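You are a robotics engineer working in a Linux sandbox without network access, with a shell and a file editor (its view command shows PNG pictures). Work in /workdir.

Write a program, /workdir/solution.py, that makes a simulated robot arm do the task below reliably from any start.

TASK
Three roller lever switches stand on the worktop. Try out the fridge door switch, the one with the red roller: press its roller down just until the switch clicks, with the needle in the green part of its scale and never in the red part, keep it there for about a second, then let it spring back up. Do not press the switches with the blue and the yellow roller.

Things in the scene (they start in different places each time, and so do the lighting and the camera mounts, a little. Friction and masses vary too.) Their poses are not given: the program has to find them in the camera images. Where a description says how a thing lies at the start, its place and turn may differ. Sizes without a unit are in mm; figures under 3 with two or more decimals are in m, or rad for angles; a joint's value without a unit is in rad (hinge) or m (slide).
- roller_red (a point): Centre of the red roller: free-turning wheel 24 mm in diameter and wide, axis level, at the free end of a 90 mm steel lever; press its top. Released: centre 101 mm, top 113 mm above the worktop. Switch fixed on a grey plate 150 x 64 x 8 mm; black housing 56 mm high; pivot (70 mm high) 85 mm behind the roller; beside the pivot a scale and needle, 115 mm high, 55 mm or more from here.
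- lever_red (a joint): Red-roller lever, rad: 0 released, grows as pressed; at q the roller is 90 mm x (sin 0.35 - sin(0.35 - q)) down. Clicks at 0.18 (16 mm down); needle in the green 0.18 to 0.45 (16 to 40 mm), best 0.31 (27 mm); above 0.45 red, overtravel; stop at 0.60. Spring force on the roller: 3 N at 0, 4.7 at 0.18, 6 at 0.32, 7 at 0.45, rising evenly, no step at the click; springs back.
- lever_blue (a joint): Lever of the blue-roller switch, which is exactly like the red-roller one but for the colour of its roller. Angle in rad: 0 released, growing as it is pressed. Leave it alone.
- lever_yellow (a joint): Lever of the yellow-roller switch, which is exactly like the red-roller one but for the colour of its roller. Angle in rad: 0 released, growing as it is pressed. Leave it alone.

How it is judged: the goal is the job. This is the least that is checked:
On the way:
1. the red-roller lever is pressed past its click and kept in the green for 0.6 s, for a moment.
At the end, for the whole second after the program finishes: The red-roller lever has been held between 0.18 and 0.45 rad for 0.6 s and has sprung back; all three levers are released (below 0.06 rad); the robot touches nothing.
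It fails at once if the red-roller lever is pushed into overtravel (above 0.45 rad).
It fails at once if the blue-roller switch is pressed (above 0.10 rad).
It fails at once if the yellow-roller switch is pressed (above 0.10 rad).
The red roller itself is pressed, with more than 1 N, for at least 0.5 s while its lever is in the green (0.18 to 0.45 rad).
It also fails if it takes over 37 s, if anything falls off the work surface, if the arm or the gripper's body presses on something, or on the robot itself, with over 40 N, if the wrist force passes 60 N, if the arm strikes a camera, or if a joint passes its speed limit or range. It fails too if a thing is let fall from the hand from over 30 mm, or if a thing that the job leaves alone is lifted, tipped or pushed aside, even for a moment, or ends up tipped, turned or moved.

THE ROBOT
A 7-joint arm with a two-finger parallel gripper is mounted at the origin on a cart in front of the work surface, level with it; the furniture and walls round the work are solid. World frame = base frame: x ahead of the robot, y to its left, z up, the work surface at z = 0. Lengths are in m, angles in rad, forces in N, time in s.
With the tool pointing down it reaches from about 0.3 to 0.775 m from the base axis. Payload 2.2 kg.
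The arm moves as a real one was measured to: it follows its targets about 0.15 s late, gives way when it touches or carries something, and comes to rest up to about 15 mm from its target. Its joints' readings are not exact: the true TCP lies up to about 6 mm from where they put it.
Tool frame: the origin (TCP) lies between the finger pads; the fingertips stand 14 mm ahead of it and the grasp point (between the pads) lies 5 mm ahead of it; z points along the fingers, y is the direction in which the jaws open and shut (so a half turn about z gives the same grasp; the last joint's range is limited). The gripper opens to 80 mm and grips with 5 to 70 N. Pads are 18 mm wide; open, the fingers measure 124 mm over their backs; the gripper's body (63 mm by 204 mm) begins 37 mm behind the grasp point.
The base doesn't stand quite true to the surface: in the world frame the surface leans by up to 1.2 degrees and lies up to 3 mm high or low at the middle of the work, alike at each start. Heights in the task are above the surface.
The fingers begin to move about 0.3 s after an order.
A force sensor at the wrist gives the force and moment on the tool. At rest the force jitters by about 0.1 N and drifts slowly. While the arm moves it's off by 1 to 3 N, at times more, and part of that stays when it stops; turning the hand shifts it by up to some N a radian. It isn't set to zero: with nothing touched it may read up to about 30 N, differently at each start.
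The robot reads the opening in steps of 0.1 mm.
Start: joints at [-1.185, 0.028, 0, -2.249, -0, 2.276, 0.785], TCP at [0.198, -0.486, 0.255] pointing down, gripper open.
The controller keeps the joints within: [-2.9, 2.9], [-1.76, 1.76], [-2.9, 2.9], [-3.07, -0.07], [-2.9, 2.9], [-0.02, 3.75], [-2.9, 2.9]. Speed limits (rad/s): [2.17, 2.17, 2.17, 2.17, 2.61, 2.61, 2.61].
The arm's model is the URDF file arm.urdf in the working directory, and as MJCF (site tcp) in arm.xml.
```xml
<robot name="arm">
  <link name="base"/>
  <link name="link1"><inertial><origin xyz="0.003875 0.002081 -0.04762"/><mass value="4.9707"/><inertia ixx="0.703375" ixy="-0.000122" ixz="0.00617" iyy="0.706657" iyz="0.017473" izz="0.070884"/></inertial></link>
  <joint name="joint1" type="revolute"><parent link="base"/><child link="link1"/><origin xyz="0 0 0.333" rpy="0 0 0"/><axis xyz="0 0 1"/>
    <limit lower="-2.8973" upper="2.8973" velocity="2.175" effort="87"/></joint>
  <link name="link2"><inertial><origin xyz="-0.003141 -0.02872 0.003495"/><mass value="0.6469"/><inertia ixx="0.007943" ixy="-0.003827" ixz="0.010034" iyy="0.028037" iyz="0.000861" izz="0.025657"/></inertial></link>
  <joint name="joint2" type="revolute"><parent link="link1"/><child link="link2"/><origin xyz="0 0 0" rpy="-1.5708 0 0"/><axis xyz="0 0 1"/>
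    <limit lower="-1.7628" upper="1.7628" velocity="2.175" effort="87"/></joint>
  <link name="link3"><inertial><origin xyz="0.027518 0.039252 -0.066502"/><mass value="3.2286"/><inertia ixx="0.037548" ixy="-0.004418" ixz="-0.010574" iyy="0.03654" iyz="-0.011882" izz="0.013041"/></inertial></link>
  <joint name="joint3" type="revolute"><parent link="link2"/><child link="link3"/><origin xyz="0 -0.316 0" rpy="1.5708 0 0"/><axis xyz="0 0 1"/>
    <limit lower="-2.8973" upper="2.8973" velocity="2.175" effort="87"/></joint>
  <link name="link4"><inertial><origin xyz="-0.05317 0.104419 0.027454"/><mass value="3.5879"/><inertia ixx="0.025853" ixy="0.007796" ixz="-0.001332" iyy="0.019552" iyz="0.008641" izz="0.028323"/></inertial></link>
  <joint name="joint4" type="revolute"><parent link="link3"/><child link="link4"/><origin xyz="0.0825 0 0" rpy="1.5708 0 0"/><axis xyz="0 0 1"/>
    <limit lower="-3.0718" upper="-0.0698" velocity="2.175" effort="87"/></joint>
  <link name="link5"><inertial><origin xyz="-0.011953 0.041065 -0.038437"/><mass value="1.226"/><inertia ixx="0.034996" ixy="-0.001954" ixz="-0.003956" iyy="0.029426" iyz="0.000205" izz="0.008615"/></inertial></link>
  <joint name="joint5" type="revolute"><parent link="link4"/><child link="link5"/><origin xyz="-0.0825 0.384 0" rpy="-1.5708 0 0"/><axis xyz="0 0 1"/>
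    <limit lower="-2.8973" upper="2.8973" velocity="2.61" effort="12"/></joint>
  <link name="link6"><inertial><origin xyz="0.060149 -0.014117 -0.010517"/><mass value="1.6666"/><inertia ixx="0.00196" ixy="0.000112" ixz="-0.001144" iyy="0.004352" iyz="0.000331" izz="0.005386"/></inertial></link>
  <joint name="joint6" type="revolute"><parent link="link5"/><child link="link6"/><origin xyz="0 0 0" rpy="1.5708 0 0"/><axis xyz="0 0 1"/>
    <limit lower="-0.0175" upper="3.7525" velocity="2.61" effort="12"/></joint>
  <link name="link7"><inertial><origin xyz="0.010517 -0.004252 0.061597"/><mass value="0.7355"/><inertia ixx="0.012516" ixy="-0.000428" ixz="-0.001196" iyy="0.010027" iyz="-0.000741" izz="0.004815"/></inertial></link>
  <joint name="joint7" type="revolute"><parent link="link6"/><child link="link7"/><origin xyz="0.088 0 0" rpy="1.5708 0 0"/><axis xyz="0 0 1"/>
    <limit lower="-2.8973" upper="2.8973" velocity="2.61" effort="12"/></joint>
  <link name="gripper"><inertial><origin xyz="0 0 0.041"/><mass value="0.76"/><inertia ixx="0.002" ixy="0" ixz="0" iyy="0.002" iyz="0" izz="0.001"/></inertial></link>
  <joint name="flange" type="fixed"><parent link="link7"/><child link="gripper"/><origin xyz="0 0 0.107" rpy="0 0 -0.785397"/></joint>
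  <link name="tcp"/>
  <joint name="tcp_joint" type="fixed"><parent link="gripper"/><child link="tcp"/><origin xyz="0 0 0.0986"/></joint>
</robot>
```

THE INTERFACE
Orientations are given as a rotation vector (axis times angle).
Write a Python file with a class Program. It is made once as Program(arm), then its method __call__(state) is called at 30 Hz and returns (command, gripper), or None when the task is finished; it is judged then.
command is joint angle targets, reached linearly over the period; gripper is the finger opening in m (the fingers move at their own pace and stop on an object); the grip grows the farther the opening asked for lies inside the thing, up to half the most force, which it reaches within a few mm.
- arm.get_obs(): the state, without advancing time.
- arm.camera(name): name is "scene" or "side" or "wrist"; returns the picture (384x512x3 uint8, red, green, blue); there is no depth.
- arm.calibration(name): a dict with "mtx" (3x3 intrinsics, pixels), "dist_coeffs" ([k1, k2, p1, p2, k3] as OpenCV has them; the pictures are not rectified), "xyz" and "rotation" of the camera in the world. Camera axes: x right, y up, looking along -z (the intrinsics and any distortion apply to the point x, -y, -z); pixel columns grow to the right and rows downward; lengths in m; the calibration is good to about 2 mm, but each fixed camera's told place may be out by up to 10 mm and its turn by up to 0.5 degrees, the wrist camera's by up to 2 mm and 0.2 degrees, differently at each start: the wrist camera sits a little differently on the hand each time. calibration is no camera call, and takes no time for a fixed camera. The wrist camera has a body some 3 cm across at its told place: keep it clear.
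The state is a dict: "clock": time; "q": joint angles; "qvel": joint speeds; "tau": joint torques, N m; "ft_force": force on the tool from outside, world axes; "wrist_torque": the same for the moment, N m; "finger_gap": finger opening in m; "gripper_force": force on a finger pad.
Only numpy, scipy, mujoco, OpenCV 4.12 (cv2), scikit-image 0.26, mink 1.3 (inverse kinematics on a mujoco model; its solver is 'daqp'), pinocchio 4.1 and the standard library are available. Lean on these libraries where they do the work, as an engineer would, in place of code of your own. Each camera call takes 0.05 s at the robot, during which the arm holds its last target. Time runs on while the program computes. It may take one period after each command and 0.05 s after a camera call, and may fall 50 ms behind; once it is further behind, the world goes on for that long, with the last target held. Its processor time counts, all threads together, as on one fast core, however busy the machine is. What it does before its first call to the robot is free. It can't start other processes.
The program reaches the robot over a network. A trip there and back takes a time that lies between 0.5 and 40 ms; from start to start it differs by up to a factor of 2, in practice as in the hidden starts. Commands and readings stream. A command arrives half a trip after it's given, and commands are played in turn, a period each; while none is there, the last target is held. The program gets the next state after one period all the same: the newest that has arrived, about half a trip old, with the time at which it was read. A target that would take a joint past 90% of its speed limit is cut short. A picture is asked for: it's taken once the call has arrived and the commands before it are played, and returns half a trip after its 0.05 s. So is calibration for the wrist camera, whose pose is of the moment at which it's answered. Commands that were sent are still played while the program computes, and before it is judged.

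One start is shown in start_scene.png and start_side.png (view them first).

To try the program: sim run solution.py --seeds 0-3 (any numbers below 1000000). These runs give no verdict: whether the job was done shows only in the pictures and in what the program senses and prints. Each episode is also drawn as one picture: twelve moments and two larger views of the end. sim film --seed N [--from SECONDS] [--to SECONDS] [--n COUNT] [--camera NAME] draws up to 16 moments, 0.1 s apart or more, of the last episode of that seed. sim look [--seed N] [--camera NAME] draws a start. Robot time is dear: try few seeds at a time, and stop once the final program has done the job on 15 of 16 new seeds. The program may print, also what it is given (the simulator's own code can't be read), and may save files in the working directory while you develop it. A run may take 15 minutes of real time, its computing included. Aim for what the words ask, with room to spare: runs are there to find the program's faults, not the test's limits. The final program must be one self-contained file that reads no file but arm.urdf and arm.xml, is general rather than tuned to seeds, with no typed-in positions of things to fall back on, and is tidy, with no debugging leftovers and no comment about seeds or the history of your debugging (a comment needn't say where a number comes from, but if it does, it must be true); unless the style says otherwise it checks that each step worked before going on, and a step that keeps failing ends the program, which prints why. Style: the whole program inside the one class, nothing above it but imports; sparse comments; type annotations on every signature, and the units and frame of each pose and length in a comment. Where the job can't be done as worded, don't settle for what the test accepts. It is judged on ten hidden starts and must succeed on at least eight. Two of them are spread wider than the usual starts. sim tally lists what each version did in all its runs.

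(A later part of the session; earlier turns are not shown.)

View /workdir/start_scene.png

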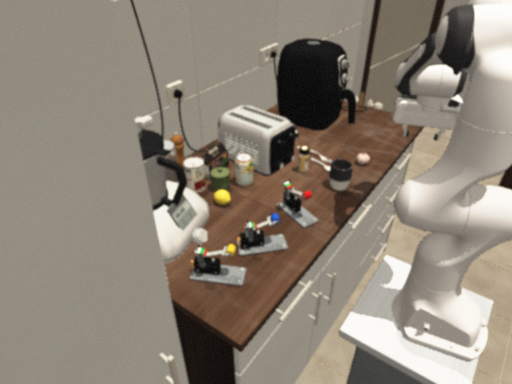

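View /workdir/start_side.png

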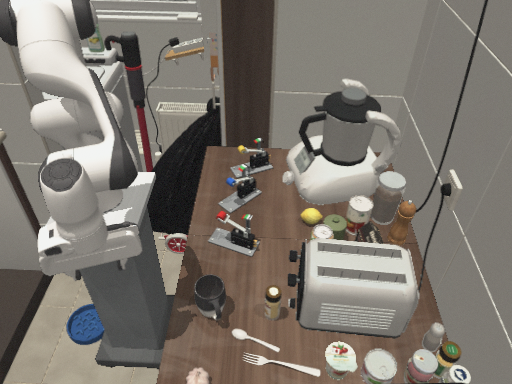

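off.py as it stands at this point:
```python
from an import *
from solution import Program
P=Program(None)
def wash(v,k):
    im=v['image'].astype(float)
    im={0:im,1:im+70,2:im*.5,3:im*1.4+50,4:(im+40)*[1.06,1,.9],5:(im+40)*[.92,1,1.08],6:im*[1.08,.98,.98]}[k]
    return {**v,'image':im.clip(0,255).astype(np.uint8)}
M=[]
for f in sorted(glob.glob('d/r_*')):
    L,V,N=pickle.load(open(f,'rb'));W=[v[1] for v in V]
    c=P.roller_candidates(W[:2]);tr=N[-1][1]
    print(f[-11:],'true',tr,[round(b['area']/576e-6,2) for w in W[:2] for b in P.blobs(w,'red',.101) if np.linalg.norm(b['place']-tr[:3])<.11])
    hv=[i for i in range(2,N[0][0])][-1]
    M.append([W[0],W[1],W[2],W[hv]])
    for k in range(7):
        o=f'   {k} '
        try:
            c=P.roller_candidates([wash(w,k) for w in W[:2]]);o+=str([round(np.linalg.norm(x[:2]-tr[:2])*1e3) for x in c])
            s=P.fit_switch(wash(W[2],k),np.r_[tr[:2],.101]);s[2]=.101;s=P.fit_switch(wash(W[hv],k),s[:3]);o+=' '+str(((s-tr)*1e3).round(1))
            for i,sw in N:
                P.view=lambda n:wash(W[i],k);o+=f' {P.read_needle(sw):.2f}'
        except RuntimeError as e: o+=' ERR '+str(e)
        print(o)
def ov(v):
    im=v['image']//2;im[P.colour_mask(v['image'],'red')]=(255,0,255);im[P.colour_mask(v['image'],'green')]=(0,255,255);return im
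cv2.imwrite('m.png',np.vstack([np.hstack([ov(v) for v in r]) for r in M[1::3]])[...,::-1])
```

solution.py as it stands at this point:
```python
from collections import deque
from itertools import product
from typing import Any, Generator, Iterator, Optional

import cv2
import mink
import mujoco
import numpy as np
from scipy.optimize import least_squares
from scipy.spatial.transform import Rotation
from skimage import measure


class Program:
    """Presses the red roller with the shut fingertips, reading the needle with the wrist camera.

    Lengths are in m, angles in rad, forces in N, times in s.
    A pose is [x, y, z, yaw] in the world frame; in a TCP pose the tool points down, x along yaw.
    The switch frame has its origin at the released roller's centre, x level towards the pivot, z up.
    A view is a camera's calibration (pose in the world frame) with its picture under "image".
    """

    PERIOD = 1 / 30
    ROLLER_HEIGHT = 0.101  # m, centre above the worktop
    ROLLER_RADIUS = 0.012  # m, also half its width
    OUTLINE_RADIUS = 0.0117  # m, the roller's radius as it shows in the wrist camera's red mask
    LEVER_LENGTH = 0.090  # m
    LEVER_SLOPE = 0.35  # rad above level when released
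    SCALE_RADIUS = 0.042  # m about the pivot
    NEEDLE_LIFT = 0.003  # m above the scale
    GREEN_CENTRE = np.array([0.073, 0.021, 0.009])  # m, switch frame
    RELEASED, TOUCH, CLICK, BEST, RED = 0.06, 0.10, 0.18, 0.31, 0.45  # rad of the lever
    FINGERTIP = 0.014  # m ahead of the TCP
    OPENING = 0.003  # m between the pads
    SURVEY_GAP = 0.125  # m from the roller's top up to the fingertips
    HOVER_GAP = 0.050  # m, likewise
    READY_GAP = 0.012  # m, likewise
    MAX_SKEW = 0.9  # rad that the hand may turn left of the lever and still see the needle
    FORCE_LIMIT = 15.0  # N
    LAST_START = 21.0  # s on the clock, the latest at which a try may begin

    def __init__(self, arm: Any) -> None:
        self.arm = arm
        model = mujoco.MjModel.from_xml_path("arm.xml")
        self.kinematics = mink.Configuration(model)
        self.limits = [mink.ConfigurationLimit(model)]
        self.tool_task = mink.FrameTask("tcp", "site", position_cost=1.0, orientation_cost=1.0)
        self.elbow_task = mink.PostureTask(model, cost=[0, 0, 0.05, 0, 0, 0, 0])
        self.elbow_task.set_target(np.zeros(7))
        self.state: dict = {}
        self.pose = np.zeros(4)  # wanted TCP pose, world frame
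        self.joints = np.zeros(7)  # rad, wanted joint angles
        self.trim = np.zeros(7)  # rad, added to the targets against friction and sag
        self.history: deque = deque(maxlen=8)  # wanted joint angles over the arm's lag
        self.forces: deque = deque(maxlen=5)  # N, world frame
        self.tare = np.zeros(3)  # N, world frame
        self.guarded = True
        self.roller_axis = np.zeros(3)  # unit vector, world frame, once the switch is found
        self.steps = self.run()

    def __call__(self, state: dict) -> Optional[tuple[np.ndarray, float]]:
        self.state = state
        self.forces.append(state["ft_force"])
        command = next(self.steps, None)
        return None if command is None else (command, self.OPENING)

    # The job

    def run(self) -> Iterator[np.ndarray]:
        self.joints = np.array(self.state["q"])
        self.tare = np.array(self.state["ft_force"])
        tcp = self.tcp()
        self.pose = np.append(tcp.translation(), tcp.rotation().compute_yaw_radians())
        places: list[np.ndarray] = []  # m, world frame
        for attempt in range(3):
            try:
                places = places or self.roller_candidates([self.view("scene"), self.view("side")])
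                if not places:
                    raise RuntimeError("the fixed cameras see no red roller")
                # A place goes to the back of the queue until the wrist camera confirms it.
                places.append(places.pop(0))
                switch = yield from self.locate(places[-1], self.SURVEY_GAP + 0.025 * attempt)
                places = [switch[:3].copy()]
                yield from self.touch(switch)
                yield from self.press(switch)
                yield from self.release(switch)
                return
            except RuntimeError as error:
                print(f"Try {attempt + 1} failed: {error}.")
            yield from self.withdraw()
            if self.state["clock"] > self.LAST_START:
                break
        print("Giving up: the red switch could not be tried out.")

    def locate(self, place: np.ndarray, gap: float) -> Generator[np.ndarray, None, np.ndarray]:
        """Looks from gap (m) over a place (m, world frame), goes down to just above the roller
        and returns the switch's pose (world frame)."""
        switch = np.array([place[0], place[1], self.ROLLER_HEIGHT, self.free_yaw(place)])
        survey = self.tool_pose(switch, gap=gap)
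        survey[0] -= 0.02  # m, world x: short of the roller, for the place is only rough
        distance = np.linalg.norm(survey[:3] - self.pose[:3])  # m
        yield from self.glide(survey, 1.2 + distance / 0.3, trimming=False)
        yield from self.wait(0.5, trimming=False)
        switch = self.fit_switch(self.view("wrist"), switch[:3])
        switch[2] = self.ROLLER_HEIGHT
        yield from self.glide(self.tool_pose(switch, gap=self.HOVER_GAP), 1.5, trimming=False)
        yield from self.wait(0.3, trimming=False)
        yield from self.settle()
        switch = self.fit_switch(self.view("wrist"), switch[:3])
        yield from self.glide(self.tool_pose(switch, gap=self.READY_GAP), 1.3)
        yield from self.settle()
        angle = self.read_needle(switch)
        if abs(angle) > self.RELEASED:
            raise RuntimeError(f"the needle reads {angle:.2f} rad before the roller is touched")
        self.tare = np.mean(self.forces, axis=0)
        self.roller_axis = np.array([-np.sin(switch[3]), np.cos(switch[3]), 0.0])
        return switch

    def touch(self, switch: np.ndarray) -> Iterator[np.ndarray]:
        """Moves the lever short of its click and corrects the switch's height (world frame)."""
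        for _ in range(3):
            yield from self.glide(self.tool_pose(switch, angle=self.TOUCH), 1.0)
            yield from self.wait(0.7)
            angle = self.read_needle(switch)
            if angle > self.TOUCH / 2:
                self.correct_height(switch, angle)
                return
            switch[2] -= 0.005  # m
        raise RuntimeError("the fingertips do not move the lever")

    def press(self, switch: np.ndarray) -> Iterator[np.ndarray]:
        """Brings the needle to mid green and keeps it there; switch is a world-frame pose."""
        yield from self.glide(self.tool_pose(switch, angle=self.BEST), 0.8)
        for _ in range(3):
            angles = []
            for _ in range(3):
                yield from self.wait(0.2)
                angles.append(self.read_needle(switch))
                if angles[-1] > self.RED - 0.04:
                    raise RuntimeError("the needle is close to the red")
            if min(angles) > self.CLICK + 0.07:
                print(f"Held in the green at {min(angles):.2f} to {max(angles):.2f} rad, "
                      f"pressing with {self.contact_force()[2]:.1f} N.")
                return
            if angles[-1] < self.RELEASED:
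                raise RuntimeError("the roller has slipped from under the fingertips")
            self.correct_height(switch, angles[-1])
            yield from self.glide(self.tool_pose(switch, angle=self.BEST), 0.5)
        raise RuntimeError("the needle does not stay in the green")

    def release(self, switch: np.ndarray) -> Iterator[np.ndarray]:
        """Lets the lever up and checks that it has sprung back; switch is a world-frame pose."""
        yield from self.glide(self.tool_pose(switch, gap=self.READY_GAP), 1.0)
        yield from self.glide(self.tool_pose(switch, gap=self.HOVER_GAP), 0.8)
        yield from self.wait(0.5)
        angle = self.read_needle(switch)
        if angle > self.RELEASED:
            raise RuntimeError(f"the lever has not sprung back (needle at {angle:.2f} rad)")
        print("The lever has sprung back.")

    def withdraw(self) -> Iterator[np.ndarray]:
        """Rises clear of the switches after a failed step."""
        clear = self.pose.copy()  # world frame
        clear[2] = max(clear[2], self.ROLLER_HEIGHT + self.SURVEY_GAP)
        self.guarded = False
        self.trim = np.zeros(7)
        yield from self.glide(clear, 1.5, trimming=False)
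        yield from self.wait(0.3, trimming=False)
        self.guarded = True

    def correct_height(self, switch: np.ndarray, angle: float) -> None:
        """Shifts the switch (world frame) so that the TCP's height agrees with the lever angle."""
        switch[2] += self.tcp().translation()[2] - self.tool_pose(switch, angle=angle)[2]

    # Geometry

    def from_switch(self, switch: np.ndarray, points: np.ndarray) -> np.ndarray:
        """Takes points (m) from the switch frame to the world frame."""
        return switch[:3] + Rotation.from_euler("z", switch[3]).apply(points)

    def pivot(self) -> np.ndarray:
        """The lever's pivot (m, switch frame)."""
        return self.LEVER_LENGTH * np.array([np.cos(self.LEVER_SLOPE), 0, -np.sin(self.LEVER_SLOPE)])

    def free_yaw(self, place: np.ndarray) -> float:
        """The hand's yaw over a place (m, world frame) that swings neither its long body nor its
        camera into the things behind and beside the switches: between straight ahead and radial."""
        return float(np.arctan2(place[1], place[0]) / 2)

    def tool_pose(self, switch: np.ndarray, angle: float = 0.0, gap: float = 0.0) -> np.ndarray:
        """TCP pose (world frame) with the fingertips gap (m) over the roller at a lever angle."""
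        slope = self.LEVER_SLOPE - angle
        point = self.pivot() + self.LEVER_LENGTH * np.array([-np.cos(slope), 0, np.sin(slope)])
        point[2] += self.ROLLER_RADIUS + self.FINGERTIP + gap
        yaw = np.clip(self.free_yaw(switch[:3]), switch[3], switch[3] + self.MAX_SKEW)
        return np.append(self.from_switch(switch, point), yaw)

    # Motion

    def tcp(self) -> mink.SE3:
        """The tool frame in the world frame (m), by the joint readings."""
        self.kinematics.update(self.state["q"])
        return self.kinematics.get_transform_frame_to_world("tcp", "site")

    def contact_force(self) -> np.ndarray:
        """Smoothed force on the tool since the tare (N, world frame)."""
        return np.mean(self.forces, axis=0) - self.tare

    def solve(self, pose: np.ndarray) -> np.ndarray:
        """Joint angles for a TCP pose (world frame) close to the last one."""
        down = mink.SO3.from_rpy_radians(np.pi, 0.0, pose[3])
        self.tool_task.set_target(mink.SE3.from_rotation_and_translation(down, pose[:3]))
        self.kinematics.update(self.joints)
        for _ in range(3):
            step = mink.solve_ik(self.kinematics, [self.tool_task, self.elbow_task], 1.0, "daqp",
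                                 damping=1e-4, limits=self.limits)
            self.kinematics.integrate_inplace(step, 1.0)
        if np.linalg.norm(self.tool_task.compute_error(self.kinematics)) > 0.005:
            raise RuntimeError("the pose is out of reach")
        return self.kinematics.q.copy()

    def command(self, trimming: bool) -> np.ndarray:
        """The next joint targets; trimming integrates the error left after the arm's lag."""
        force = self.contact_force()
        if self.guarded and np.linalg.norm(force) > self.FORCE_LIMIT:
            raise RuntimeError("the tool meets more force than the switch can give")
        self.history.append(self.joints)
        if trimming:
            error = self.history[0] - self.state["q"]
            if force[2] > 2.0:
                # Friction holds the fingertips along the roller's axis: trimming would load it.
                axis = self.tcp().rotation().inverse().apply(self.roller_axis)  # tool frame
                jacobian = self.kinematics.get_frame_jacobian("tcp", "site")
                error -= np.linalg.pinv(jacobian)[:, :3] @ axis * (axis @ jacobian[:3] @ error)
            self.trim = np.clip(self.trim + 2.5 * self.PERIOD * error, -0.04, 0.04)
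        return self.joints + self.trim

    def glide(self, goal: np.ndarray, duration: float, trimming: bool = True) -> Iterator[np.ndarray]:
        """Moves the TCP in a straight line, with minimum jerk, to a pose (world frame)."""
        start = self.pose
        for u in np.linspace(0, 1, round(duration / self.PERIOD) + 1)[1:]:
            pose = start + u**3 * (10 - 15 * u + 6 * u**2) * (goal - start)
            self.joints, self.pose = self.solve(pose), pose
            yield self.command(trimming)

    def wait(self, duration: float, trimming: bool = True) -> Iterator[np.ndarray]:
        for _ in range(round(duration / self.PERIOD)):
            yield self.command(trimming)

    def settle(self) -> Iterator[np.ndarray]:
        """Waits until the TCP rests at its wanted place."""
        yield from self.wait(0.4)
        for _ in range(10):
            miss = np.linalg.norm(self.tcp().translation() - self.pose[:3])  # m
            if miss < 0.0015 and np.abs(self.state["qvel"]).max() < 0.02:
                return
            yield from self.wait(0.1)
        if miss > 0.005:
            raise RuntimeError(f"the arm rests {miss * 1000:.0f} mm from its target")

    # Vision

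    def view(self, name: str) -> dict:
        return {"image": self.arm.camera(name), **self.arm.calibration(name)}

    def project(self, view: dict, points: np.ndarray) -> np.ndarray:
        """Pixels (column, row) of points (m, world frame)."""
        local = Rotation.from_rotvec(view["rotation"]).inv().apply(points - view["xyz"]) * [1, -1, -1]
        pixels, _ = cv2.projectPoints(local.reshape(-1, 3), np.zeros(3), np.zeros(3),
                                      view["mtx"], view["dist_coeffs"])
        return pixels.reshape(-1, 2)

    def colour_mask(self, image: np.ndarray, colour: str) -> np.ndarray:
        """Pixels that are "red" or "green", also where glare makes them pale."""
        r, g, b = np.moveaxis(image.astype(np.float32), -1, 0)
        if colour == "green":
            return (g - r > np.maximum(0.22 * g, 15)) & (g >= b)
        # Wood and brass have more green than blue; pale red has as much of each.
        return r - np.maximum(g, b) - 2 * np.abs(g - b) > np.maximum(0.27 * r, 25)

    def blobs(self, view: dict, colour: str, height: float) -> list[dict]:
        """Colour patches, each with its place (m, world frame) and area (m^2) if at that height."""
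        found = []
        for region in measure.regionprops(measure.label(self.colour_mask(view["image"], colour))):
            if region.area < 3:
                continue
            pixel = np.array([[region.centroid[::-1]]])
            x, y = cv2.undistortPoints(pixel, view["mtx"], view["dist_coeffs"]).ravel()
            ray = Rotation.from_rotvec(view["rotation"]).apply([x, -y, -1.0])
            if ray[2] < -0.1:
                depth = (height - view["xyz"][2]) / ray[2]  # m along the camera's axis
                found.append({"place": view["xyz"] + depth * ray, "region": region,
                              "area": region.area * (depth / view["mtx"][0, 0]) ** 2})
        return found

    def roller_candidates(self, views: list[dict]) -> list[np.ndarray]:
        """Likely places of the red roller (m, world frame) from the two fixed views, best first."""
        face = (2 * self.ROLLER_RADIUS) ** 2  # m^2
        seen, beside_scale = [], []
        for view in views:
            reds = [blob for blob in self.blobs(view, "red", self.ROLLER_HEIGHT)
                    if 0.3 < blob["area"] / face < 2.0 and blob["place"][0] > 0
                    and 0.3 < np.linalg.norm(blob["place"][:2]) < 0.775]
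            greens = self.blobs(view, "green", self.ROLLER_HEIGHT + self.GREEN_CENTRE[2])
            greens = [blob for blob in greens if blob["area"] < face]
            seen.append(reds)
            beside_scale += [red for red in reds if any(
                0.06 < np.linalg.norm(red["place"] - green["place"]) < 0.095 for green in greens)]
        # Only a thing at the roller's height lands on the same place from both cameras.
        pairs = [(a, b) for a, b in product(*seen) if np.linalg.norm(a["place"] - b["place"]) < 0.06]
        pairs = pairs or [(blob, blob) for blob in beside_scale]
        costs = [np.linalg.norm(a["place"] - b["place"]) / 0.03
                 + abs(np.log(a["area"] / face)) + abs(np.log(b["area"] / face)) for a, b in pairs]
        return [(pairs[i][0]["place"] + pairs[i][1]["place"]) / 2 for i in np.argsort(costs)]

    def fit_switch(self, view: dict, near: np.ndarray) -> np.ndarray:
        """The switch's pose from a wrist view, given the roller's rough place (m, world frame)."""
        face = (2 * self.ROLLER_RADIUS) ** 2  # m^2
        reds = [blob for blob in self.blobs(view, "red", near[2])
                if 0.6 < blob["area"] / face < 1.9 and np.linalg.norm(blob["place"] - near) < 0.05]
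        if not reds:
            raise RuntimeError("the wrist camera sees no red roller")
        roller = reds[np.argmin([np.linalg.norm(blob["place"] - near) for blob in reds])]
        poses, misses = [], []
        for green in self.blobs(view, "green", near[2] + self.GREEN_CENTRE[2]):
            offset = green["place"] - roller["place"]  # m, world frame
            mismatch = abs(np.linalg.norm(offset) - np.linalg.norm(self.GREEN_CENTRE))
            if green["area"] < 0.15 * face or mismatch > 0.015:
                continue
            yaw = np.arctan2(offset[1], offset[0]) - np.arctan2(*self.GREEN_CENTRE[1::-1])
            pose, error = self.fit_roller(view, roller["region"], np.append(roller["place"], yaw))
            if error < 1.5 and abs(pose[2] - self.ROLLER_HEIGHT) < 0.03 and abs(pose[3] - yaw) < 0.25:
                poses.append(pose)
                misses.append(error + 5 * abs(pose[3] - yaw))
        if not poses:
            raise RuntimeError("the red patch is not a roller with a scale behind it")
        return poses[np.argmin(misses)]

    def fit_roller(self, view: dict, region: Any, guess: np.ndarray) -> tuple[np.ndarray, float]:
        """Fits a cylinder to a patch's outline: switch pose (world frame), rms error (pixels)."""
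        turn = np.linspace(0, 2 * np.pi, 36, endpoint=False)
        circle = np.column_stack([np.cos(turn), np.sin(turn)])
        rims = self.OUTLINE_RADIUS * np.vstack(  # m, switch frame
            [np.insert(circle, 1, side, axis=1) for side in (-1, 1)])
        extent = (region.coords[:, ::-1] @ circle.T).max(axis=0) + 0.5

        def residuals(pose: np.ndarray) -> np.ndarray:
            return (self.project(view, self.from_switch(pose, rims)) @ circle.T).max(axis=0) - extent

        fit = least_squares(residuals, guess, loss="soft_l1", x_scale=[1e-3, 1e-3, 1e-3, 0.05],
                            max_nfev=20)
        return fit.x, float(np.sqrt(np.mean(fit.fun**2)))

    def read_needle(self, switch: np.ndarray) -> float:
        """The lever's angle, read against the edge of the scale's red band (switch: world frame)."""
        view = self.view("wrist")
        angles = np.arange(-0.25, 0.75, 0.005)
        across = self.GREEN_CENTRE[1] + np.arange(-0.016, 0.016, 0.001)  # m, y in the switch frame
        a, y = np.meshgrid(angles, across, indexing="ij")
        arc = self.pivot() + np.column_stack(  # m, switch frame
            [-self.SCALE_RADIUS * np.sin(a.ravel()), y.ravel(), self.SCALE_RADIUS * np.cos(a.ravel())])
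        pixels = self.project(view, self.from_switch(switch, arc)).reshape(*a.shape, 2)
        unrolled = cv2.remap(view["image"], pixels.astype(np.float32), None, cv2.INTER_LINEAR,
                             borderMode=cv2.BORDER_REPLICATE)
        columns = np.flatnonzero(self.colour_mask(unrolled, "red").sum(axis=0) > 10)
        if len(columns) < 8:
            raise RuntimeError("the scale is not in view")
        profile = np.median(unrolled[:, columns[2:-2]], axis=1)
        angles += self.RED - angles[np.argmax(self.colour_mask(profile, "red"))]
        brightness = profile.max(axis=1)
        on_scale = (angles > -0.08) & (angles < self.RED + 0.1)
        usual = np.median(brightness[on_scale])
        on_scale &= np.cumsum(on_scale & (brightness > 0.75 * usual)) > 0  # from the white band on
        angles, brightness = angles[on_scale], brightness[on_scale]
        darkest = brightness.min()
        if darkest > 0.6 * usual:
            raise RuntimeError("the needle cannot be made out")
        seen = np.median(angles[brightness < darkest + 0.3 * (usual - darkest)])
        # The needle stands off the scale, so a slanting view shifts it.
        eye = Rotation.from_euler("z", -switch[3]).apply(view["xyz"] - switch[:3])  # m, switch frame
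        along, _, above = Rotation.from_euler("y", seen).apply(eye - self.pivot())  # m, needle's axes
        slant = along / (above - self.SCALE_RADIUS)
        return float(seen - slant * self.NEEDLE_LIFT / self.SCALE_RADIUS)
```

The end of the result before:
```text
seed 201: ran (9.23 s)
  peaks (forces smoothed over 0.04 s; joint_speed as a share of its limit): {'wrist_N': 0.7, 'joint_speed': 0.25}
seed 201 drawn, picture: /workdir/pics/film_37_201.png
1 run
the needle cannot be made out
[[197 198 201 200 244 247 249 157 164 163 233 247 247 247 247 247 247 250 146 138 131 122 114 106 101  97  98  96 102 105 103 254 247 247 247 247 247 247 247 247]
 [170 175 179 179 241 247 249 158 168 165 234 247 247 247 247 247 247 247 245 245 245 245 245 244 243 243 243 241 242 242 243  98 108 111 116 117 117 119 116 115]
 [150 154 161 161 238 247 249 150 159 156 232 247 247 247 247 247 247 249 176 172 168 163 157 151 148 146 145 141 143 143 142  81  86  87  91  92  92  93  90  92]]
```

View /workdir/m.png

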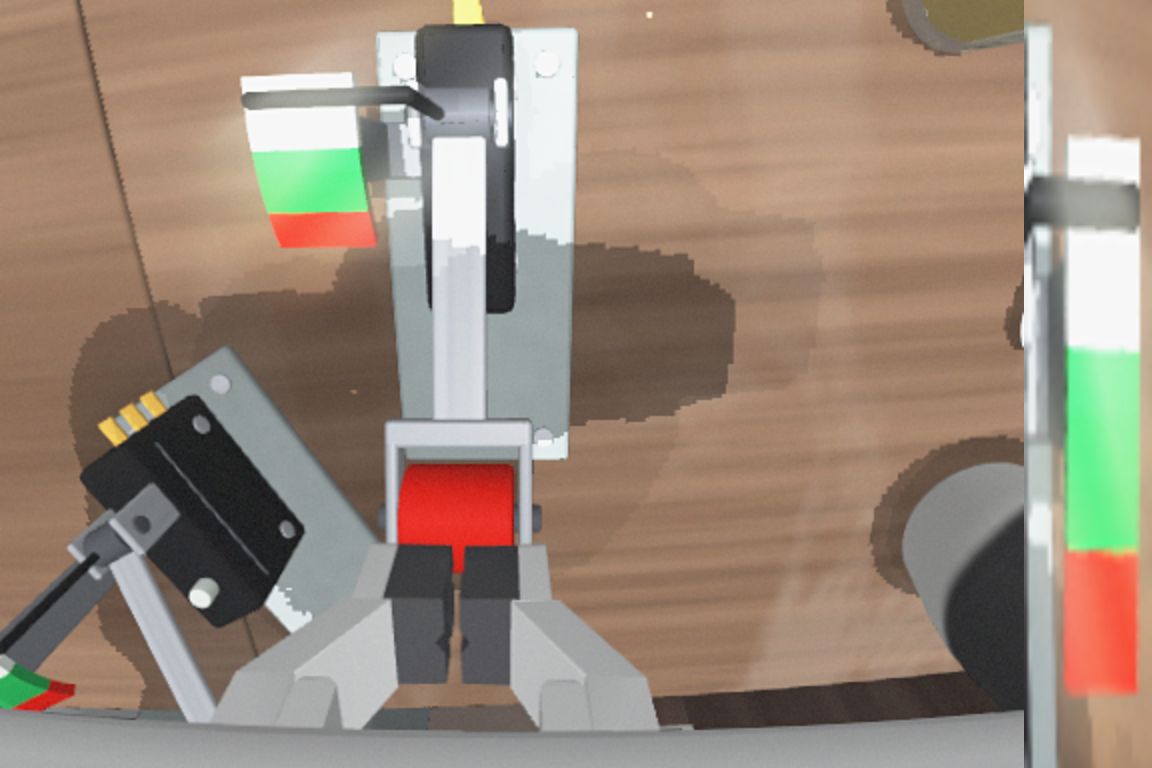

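```bash
cd /workdir; python - <<'E'
s=open('solution.py').read()
def rep(a,b):
    global s
    assert s.count(a)==1,a
    s=s.replace(a,b)
i=s.index('        columns = np.flatnonzero');j=s.index("        on_scale = (angles")
s=s[:i]+'''        redness = unrolled[..., 0].astype(float) - unrolled[..., 1]
        swing = redness[angles > self.BEST].max(axis=0) - redness.min(axis=0)  # from green to red
        columns = np.flatnonzero(swing > max(0.7 * swing.max(), 80))
        if len(columns) < 8:
            raise RuntimeError("the scale is not in view")
        redness = np.median(redness[:, columns], axis=1) * (angles > self.BEST)
        angles += self.RED - angles[np.argmax(redness > 0.4 * redness.max())]
        # Glare from the white band greys the middle of the needle more than its ends.
        brightness = np.percentile(unrolled[:, columns[1:-1]].max(axis=2), 30, axis=1)
'''+s[j:]
rep("darkest > 0.6 * usual","darkest > 0.75 * usual")
rep("brightness > 0.75 * usual","brightness > 0.8 * usual")
rep('''        angle = self.read_needle(switch)
        if abs(angle)''','''        angle = self.lever_angle(switch)
        if abs(angle)''')
rep('''            angle = self.read_needle(switch)
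            if angle > self.TOUCH''','''            angle = self.lever_angle(switch)
            if angle > self.TOUCH''')
rep("angles.append(self.read_needle(switch))","angles.append(self.lever_angle(switch))")
rep('''        angle = self.read_needle(switch)
        if angle > self.RELEASED:
            raise RuntimeError(f"the lever has not sprung back (needle at {angle:.2f} rad)")
''','''        try:
            angle = self.read_needle(switch)
        except RuntimeError:
            angle = self.angle_at(switch[2] - self.fit_switch(self.view("wrist"), switch[:3])[2])
        if angle > self.RELEASED:
            raise RuntimeError(f"the lever has not sprung back (it stands at {angle:.2f} rad)")
''')
rep('''    def correct_height(''','''    def lever_angle(self, switch: np.ndarray) -> float:
        """The lever's angle by the needle, or else by the fingertips (switch: world-frame pose)."""
        try:
            return self.read_needle(switch)
        except RuntimeError as error:
            print(f"Going by height and force, as {error}.")
        drop = self.tool_pose(switch)[2] - self.tcp().translation()[2]  # m
        return self.angle_at(drop) if drop > 0 and self.contact_force()[2] > self.CONTACT else 0.0

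    def correct_height(''')
rep('''    def free_yaw(''','''    def angle_at(self, drop: float) -> float:
        """The lever's angle with the roller drop (m) below its released height."""
        return self.LEVER_SLOPE - float(np.arcsin(np.sin(self.LEVER_SLOPE) - drop / self.LEVER_LENGTH))

    def free_yaw(''')
rep("force[2] > 2.0","force[2] > self.CONTACT")
rep("    FORCE_LIMIT =","    CONTACT = 2.0  # N upwards that tell the roller is being pressed\n    FORCE_LIMIT =")
open('solution.py','w').write(s)
E
cp o.txt o_old.txt; python off.py > o.txt; grep -c ERR o.txt; grep -v '^   [12456]' o.txt | cut -c1-90
python - <<'E'
exec(open('off.py').read().split('M=[]')[0])
v,sw=pickle.load(open('d/v201.pkl','rb'))
for k in range(7):
    P.view=lambda n:wash(v,k)
    try: print(k,P.read_needle(sw))
    except RuntimeError as e: print(k,e)
# spread of readings over the lighting variants and 3 mm pose errors
rng=np.random.default_rng(0);D=[];E=0
for f in sorted(glob.glob('d/r_*')):
    L,V,N=pickle.load(open(f,'rb'))
    for i,sw in N:
        P.view=lambda n:V[i][1];a=P.read_needle(sw)
        for k in range(7):
            w=wash(V[i][1],k);P.view=lambda n:w
            try: D.append(P.read_needle(sw+rng.uniform(-1,1,4)*[.003,.003,.003,.05])-a)
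            except RuntimeError: E+=1
print(len(D),E,np.percentile(np.abs(D),[50,99,100]))
E
awk 'length>105' solution.py
cat solution.py wrap.txt > dev.py; sim run dev.py --seeds 201; cat >> dev.py <<'E'
class Program(Program):
    def read_needle(s,sw):
        super().read_needle(sw); raise RuntimeError('injected')
E
sim run dev.py --seeds 202
```

```text
3
192.521.pkl true [ 0.3664 -0.4019  0.101   0.0683] [np.float64(0.14), np.float64(1.16), np
   0 [7] [ 2.1 -0.1 -0.2 -5. ] 0.16 0.30 0.30 0.30 0.02
   3 [7] [ 1.8 -0.1 -0.9 22.4] 0.17 0.31 0.31 0.31 0.02
193.336.pkl true [ 0.456  -0.3001  0.1019  0.4625] [np.float64(1.14), np.float64(0.11), np
   0 [2] [ 2.1  0.6 -2.3  2.3] 0.18 0.31 0.31 0.32 0.02
   3 [1] [ 2.   0.6 -2.5 -7.9] 0.18 0.32 0.31 0.32 0.02
194.335.pkl true [ 0.4154  0.1555  0.097  -0.3027] [np.float64(0.29), np.float64(1.27), np
   0 [14] [ 2.4 -1.2  1.2 -1.5] 0.16 0.34 0.33 0.33 0.01
   3 [15] [ 1.6 -0.9 -0.9  6.1] 0.16 0.34 0.34 0.34 0.00
292.488.pkl true [ 0.4175  0.1544  0.0976 -0.3107] [np.float64(0.29), np.float64(1.27), np
   0 [16] [ 0.2 -0.3  0.4 10.6] 0.11 0.31 0.31 0.31 0.00
   3 [16] [-0.3  0.  -1.2  9.1] 0.11 0.31 0.30 0.30 0.00
292.853.pkl true [ 0.3993 -0.2943  0.1006 -0.7939] [np.float64(0.22), np.float64(1.38), np
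   0 [15] [  0.1  -0.1  -0.7 -10.9] 0.11 0.31 0.31 0.31 0.01
   3 [16] [-0.   0.1 -1.1 -4.2] 0.11 0.31 0.31 0.31 0.01
293.746.pkl true [ 0.3832 -0.3231  0.1007 -0.2622] [np.float64(0.17), np.float64(1.37), np
   0 [6] [ 0.2 -0.2  0.9  2.7] 0.11 0.30 0.30 0.30 0.00
   3 [6] [ 0.2 -0.2  0.7  5. ] 0.11 0.30 0.30 0.30 0.00
298.184.pkl true [0.4462 0.2008 0.0987 0.872 ] [np.float64(1.07), np.float64(0.13), np.flo
   0 [6] [ 0.4  0.2  1.2 -5.4] 0.11 0.31 0.31 0.31 0.00
   3 [5] [-0.4 -0.3 -0.7  3.6] 0.11 0.30 0.30 0.30 0.00
335.581.pkl true [ 0.5077  0.2732  0.0993 -0.6318] [np.float64(0.21), np.float64(1.15), np
   0 [15] [  0.1  -0.2   1.7 -13.8] 0.08 0.30 0.30 0.30 0.00
   3 [16] [-0.5  0.4 -0.1  1.9] 0.08 0.30 0.30 0.30 0.00
651.062.pkl true [ 0.3988 -0.2941  0.1005 -0.8197] [np.float64(0.22), np.float64(1.38), np
   0 [15] [ 0.1 -0.1 -1.5  9.4] 0.12 0.31 0.30 0.30 0.01
   3 [15] [-0.3  0.  -2.5  1.8] 0.13 0.31 0.31 0.31 0.02
657.051.pkl true [ 0.4051  0.1342  0.098  -0.4197] [np.float64(0.3), np.float64(1.3), np.f
   0 [6] [ -0.4  -0.    0.7 -22.1] 0.09 0.31 0.30 0.30 -0.00
   3 [6] [ -0.5  -0.    0.1 -16.3] 0.10 0.30 0.30 0.30 0.01
663.178.pkl true [ 0.5088  0.2728  0.0994 -0.6566] [np.float64(0.21), np.float64(1.15), np
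   0 [16] [ 0.1  0.   1.  -5.7] 0.10 0.31 0.31 0.31 -0.00
   3 [17] [-0.2 -0.1  0.2 -4.8] 0.09 0.31 0.30 0.31 0.00
777.366.pkl true [ 0.5793 -0.0833  0.1109  0.078 ] [np.float64(0.26), np.float64(1.1), np.
   0 [7] [ 0.3  0.1 -8.7 15.1] 0.09 0.13 0.13 0.14 0.24 0.24 0.24 0.03
   3 [8] [ -0.8   0.2 -10.8  10. ] 0.10 0.13 0.13 0.14 0.24 0.24 0.24 0.03
896.598.pkl true [ 0.5795 -0.0833  0.1034  0.0838] [np.float64(0.26), np.float64(1.1), np.
   0 [8] [ 0.1 -0.  -1.2  9.4] 0.08 0.04 0.04 0.08 0.29 0.29 0.29 0.01
   3 [8] [-0.9  0.1 -3.3  4.2] 0.08 0.03 0.04 0.08 0.29 0.29 0.29 0.01
480.512.pkl true [ 0.4525 -0.2736  0.1016 -0.1652] [np.float64(0.2), np.float64(1.22), np.
   0 [4] [ 0.   0.  -1.5  0. ] -0.00 0.12 0.30 0.30 0.30 0.01
   3 [4] ERR the wrist camera sees no red roller
0 0.004294186600377564
1 the needle cannot be made out
2 0.004294186600377564
3 the needle cannot be made out
4 the needle cannot be made out
5 the needle cannot be made out
6 0.004294186600377564
539 0 [0.0038 0.0162 0.0279]
seed 201: ran (15.12 s)
  peaks (forces smoothed over 0.04 s; joint_speed as a share of its limit): {'wrist_N': 5.7, 'joint_speed': 0.25}
  printed:
    cand [[0.499, -0.266, 0.101]]
    3.0 fit [ 0.4978 -0.2749  0.101  -0.037 ] [ 0.4977 -0.2752  0.1012 -0.0422] 0.33
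    5.7 fit [ 0.498  -0.2734  0.101  -0.036 ] [ 0.4982 -0.2738  0.1011 -0.0585] 0.29
    7.8 needle 0.004 zsw 0.1011 implied 0.1125 err [ 0.6 -0.4 -0.9] [-0.9 -0.5  0.2]
    9.6 needle 0.115 zsw 0.1011 implied 0.1027 err [-0.6  1.6  0.3] [0.2 0.6 3.8]
    10.7 needle 0.295 zsw 0.1027 implied 0.1019 err [1.4 1.6 0.5] [ 0.3 -0.   5.4]
    11.0 needle 0.295 zsw 0.1027 implied 0.1019 err [1.4 1.6 0.6] [0.4 0.1 5.6]
    11.3 needle 0.295 zsw 0.1027 implied 0.1019 err [1.4 1.6 0.6] [0.4 0.  5.5]
    Held in the green at 0.29 to 0.29 rad, pressing with 5.5 N.
    13.7 needle 0.007 zsw 0.1027 implied 0.1544 err [-1.6  0.4  1.1] [-0.  -0.3  0.1]
    The lever has sprung back.
    log 1799218929.636
seed 201 drawn, picture: /workdir/pics/film_38_201.png
1 run
seed 202: ran (17.42 s)
  peaks (forces smoothed over 0.04 s; joint_speed as a share of its limit): {'wrist_N': 6.41, 'joint_speed': 0.46}
  printed:
    cand [[0.528, 0.214, 0.101]]
    4.4 fit [ 0.5346  0.1958  0.101  -0.256 ] [ 0.5345  0.1961  0.0998 -0.2762] 0.26
    7.0 fit [ 0.5336  0.1962  0.101  -0.2525] [ 0.5334  0.1967  0.1001 -0.2819] 0.26
    9.9 needle -0.000 zsw 0.1001 implied 0.1108 err [ 0.9  0.3 -1.2] [-1.4 -1.1 -0.1]
    Going by height and force, as injected.
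    11.7 needle 0.099 zsw 0.1001 implied 0.1004 err [-1.4 -2.1  0.4] [-0.3 -1.3  3.7]
    Going by height and force, as injected.
    12.8 needle 0.301 zsw 0.1001 implied 0.0995 err [ 0.6 -2.6  0.3] [ 0.2 -0.1  5.5]
    Going by height and force, as injected.
    13.1 needle 0.301 zsw 0.1001 implied 0.0995 err [ 0.6 -2.6  0.3] [-0.  -0.3  5.6]
    Going by height and force, as injected.
    13.4 needle 0.301 zsw 0.1001 implied 0.0995 err [ 0.6 -2.5  0.3] [-0.1 -0.6  5.5]
    Going by height and force, as injected.
    Held in the green at 0.31 to 0.31 rad, pressing with 5.5 N.
    15.9 needle 0.007 zsw 0.1001 implied 0.1520 err [-1.6 -1.   1.4] [-0.1 -0.  -0.3]
    15.9 fit [ 0.5326  0.1961  0.1001 -0.2527] [ 0.5328  0.1966  0.0997 -0.278 ] 0.27
    The lever has sprung back.
    log 1799218981.577
seed 202 drawn, picture: /workdir/pics/film_39_202.png
1 run
```

```bash
cd /workdir; cp solution.py keep.py; sed -i 's/0.27 \* r/0.2 * r/' solution.py; python off.py > o2.txt; grep ERR o2.txt; grep -E '^   [06]|true' o2.txt | sed 's/np.float64//g' | cut -c1-100
```

View /workdir/m.png

```text
   3 [4] ERR the wrist camera sees no red roller
   5 [4] ERR the wrist camera sees no red roller
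   1 [8] [-0.4  0.1 -2.4 -6.8] ERR the needle cannot be made out
   3 [9] ERR the red patch is not a roller with a scale behind it
   4 [7] [-0.7  0.1 -2.9 -6.1] ERR the needle cannot be made out
   5 [7] [-0.4 -0.  -2.1 -1.6] ERR the needle cannot be made out
192.521.pkl true [ 0.3664 -0.4019  0.101   0.0683] [(0.18), (1.16), (0.19), (1.1)]
   0 [7] [ 2.1 -0.1 -0.2 -3.7] 0.16 0.30 0.30 0.30 0.02
   6 [7] [ 2.7 -0.1  1.  15.1] 0.16 0.30 0.30 0.30 0.02
193.336.pkl true [ 0.456  -0.3001  0.1019  0.4625] [(1.22), (0.13), (0.23), (1.04)]
   0 [2] [ 2.2  0.7 -1.9  1.9] 0.18 0.31 0.31 0.32 0.02
   6 [3] [ 2.6  0.9 -1.  -6.7] 0.18 0.31 0.31 0.32 0.02
194.335.pkl true [ 0.4154  0.1555  0.097  -0.3027] [(0.33), (1.29), (0.99), (0.11), (0.06)]
   0 [14, 33] [ 2.4 -1.3  1.3  1.8] 0.16 0.34 0.33 0.33 0.01
   6 [13, 33] [ 2.6 -1.5  1.9 -4.3] 0.16 0.34 0.33 0.33 0.01
292.488.pkl true [ 0.4175  0.1544  0.0976 -0.3107] [(0.33), (1.29), (0.99), (0.11), (0.06)]
   0 [16, 32] [ 0.2 -0.3  0.4 10.6] 0.11 0.31 0.31 0.31 0.00
   6 [15, 31] [ 0.7 -0.4  1.3  5.3] 0.11 0.31 0.31 0.31 0.00
292.853.pkl true [ 0.3993 -0.2943  0.1006 -0.7939] [(0.22), (1.38), (1.93), (1.1), (0.09)]
   0 [15] [  0.2  -0.1  -0.4 -15.7] 0.11 0.31 0.31 0.31 0.01
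   6 [15] [  0.3  -0.2   0.1 -12.9] 0.12 0.31 0.31 0.31 0.01
293.746.pkl true [ 0.3832 -0.3231  0.1007 -0.2622] [(0.2), (1.39), (1.75), (1.06), (0.15)]
   0 [6] [ 0.3 -0.3  1.   4.4] 0.11 0.30 0.30 0.30 0.00
   6 [6] [ 0.6 -0.3  1.5 -0.4] 0.11 0.30 0.30 0.30 0.00
298.184.pkl true [0.4462 0.2008 0.0987 0.872 ] [(1.16), (0.17), (0.26), (1.12)]
   0 [5] [ 0.4  0.3  1.4 -6.5] 0.11 0.31 0.31 0.31 0.00
   6 [5] [ 0.4  0.3  1.6 -0.9] 0.11 0.31 0.31 0.31 0.00
335.581.pkl true [ 0.5077  0.2732  0.0993 -0.6318] [(0.27), (1.21), (1.01)]
   0 [15] [  0.3  -0.2   2.  -15.5] 0.08 0.30 0.30 0.30 0.00
   6 [15] [  0.5  -0.6   2.6 -11.1] 0.08 0.30 0.30 0.30 0.01
651.062.pkl true [ 0.3988 -0.2941  0.1005 -0.8197] [(0.22), (1.38), (1.93), (1.1), (0.09)]
   0 [15] [ 0.3 -0.1 -0.8  6.6] 0.12 0.31 0.30 0.30 0.01
   6 [15] [ 0.8 -0.3  0.1  0.5] 0.12 0.31 0.30 0.30 0.01
657.051.pkl true [ 0.4051  0.1342  0.098  -0.4197] [(0.34), (1.38), (0.99), (0.06)]
   0 [6] [ -0.3   0.    0.9 -20.4] 0.09 0.31 0.30 0.30 -0.00
   6 [6] [  0.2  -0.1   1.7 -18.9] 0.09 0.31 0.30 0.30 0.00
663.178.pkl true [ 0.5088  0.2728  0.0994 -0.6566] [(0.27), (1.21), (1.01)]
   0 [16] [ 0.1  0.   1.  -5.7] 0.10 0.31 0.31 0.31 -0.00
   6 [16] [ 0.3  0.1  1.5 -7.1] 0.10 0.31 0.31 0.31 0.00
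777.366.pkl true [ 0.5793 -0.0833  0.1109  0.078 ] [(0.26), (1.24), (0.16), (1.01)]
   0 [8] [ 0.6 -0.  -8.1  8.2] 0.09 0.13 0.13 0.14 0.24 0.24 0.24 0.03
   6 [8] [ 0.9  0.  -7.5  4. ] 0.10 0.13 0.13 0.14 0.24 0.24 0.24 0.03
896.598.pkl true [ 0.5795 -0.0833  0.1034  0.0838] [(0.26), (1.24), (0.16), (1.01)]
   0 [8] [ 0.5 -0.1 -0.6  2.4] 0.08 0.04 0.04 0.08 0.29 0.29 0.29 0.01
   6 [9] [ 0.7 -0.1 -0.  -1.8] 0.08 0.04 0.04 0.08 0.29 0.29 0.29 0.01
480.512.pkl true [ 0.4525 -0.2736  0.1016 -0.1652] [(0.2), (1.22), (1.04), (0.14)]
   0 [4] [ 0.9 -0.2  0.2 13.8] -0.00 0.12 0.30 0.30 0.30 0.01
   6 [4] [ 1.  -0.2  0.6 21. ] -0.00 0.11 0.30 0.30 0.30 0.01
929.636.pkl true [ 0.4982 -0.2738  0.1027 -0.0585] [(0.22), (1.33), (0.15), (1.06)]
   0 [9] [ 0.4 -0.1 -0.7  4.2] 0.00 0.11 0.29 0.29 0.29 0.01
   6 [8, 37] [ 0.4 -0.1 -0.7  3.4] 0.00 0.11 0.29 0.29 0.29 0.01
981.577.pkl true [ 0.5334  0.1967  0.1001 -0.2819] [(0.25), (1.25), (1.09), (0.09)]
   0 [18] [0. 0. 0. 0.] -0.00 0.10 0.30 0.30 0.30 0.01
   6 [17] [ 0.1  0.   0.1 -4.8] -0.00 0.10 0.30 0.30 0.30 0.00
```

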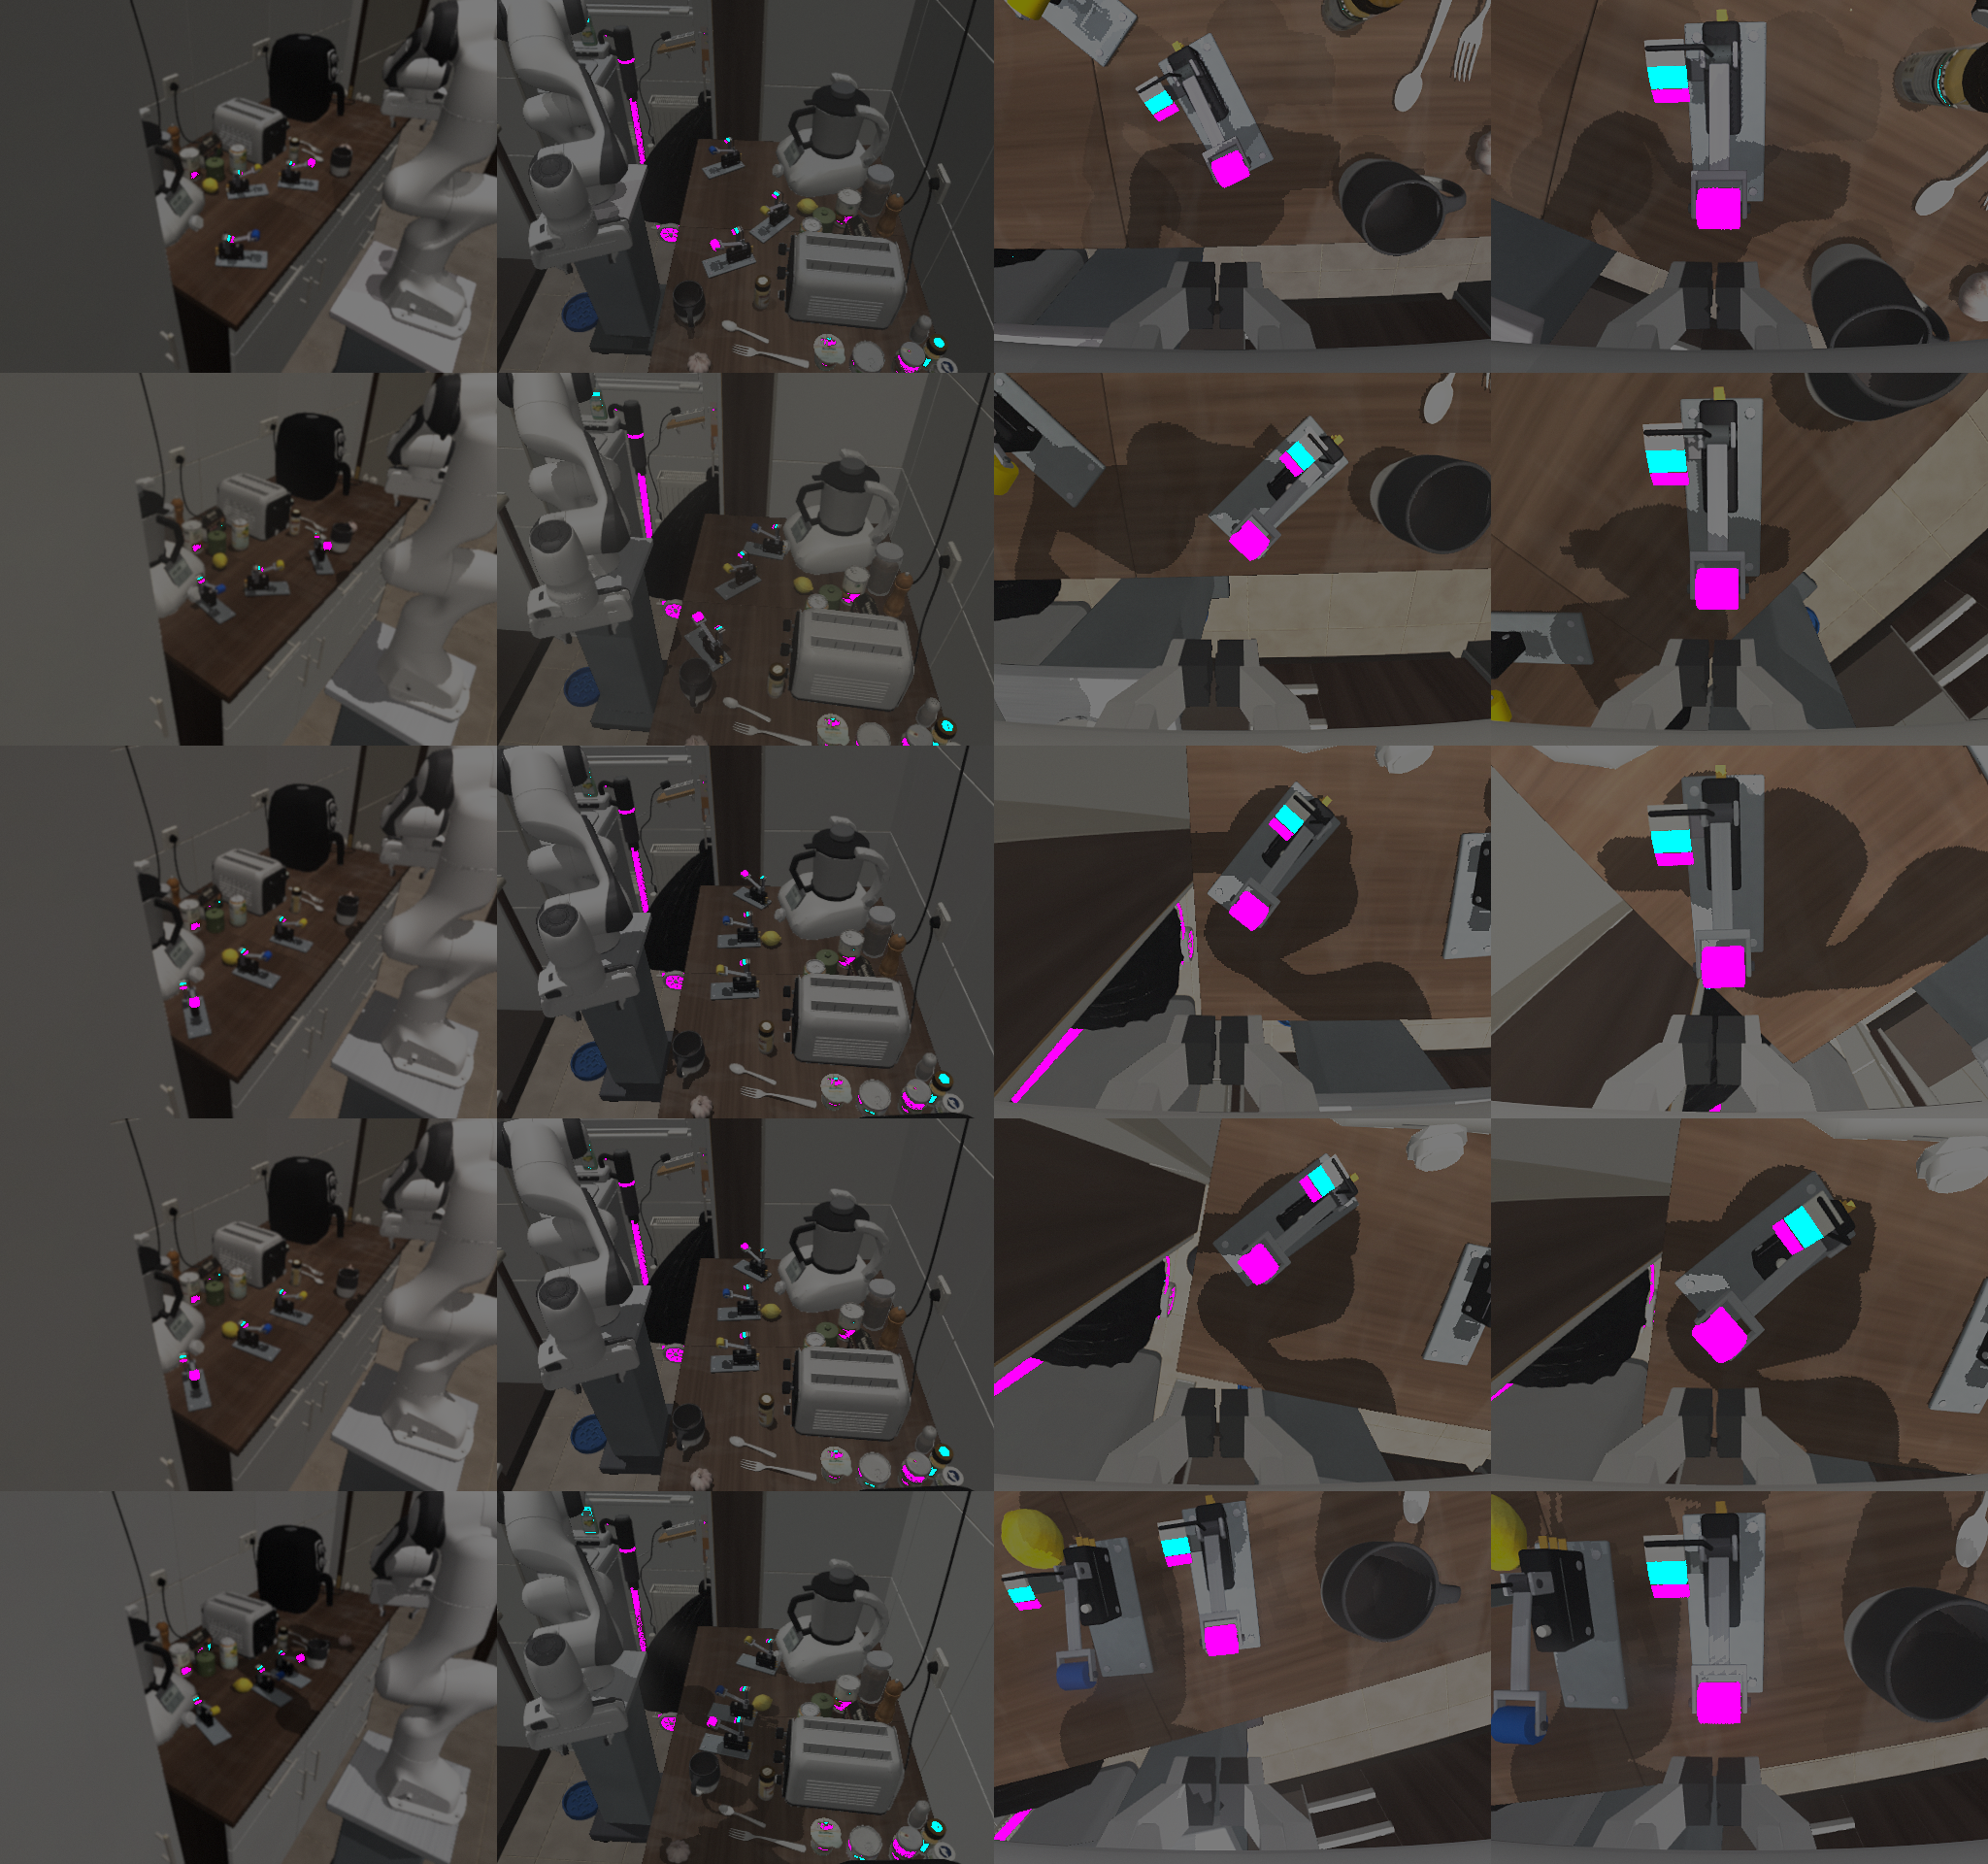

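```bash
cd /workdir; sim run solution.py --seeds 300-307 | grep -v drawn
```

```text
seed 300: ran (16.31 s)
  peaks (forces smoothed over 0.04 s; joint_speed as a share of its limit): {'wrist_N': 7.41, 'joint_speed': 0.52}
  printed:
    Held in the green at 0.31 to 0.31 rad, pressing with 5.6 N.
    The lever has sprung back.
seed 301: ran (21.65 s)
  peaks (forces smoothed over 0.04 s; joint_speed as a share of its limit): {'wrist_N': 0.71, 'joint_speed': 0.51}
  printed:
    Try 1 failed: the red patch is not a roller with a scale behind it.
    Try 2 failed: the red patch is not a roller with a scale behind it.
    Try 3 failed: the red patch is not a roller with a scale behind it.
    Giving up: the red switch could not be tried out.
seed 302: ran (17.09 s)
  peaks (forces smoothed over 0.04 s; joint_speed as a share of its limit): {'wrist_N': 6.5, 'joint_speed': 0.43}
  printed:
    Held in the green at 0.30 to 0.30 rad, pressing with 5.6 N.
    The lever has sprung back.
seed 303: ran (16.12 s)
  peaks (forces smoothed over 0.04 s; joint_speed as a share of its limit): {'wrist_N': 6.66, 'joint_speed': 0.27}
  printed:
    Held in the green at 0.30 to 0.30 rad, pressing with 5.6 N.
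    The lever has sprung back.
seed 304: ran (16.05 s)
  peaks (forces smoothed over 0.04 s; joint_speed as a share of its limit): {'wrist_N': 5.48, 'joint_speed': 0.34}
  printed:
    Held in the green at 0.30 to 0.30 rad, pressing with 5.3 N.
    The lever has sprung back.
seed 305: ran (15.46 s)
  peaks (forces smoothed over 0.04 s; joint_speed as a share of its limit): {'wrist_N': 5.43, 'joint_speed': 0.34}
  printed:
    Held in the green at 0.30 to 0.30 rad, pressing with 5.9 N.
    The lever has sprung back.
seed 306: ran (16.26 s)
  peaks (forces smoothed over 0.04 s; joint_speed as a share of its limit): {'wrist_N': 5.4, 'joint_speed': 0.48}
  printed:
    Held in the green at 0.29 to 0.29 rad, pressing with 5.4 N.
    The lever has sprung back.
seed 307: ran (16.16 s)
  peaks (forces smoothed over 0.04 s; joint_speed as a share of its limit): {'wrist_N': 5.54, 'joint_speed': 0.29}
  printed:
    Held in the green at 0.30 to 0.30 rad, pressing with 5.6 N.
    The lever has sprung back.
8 run
```

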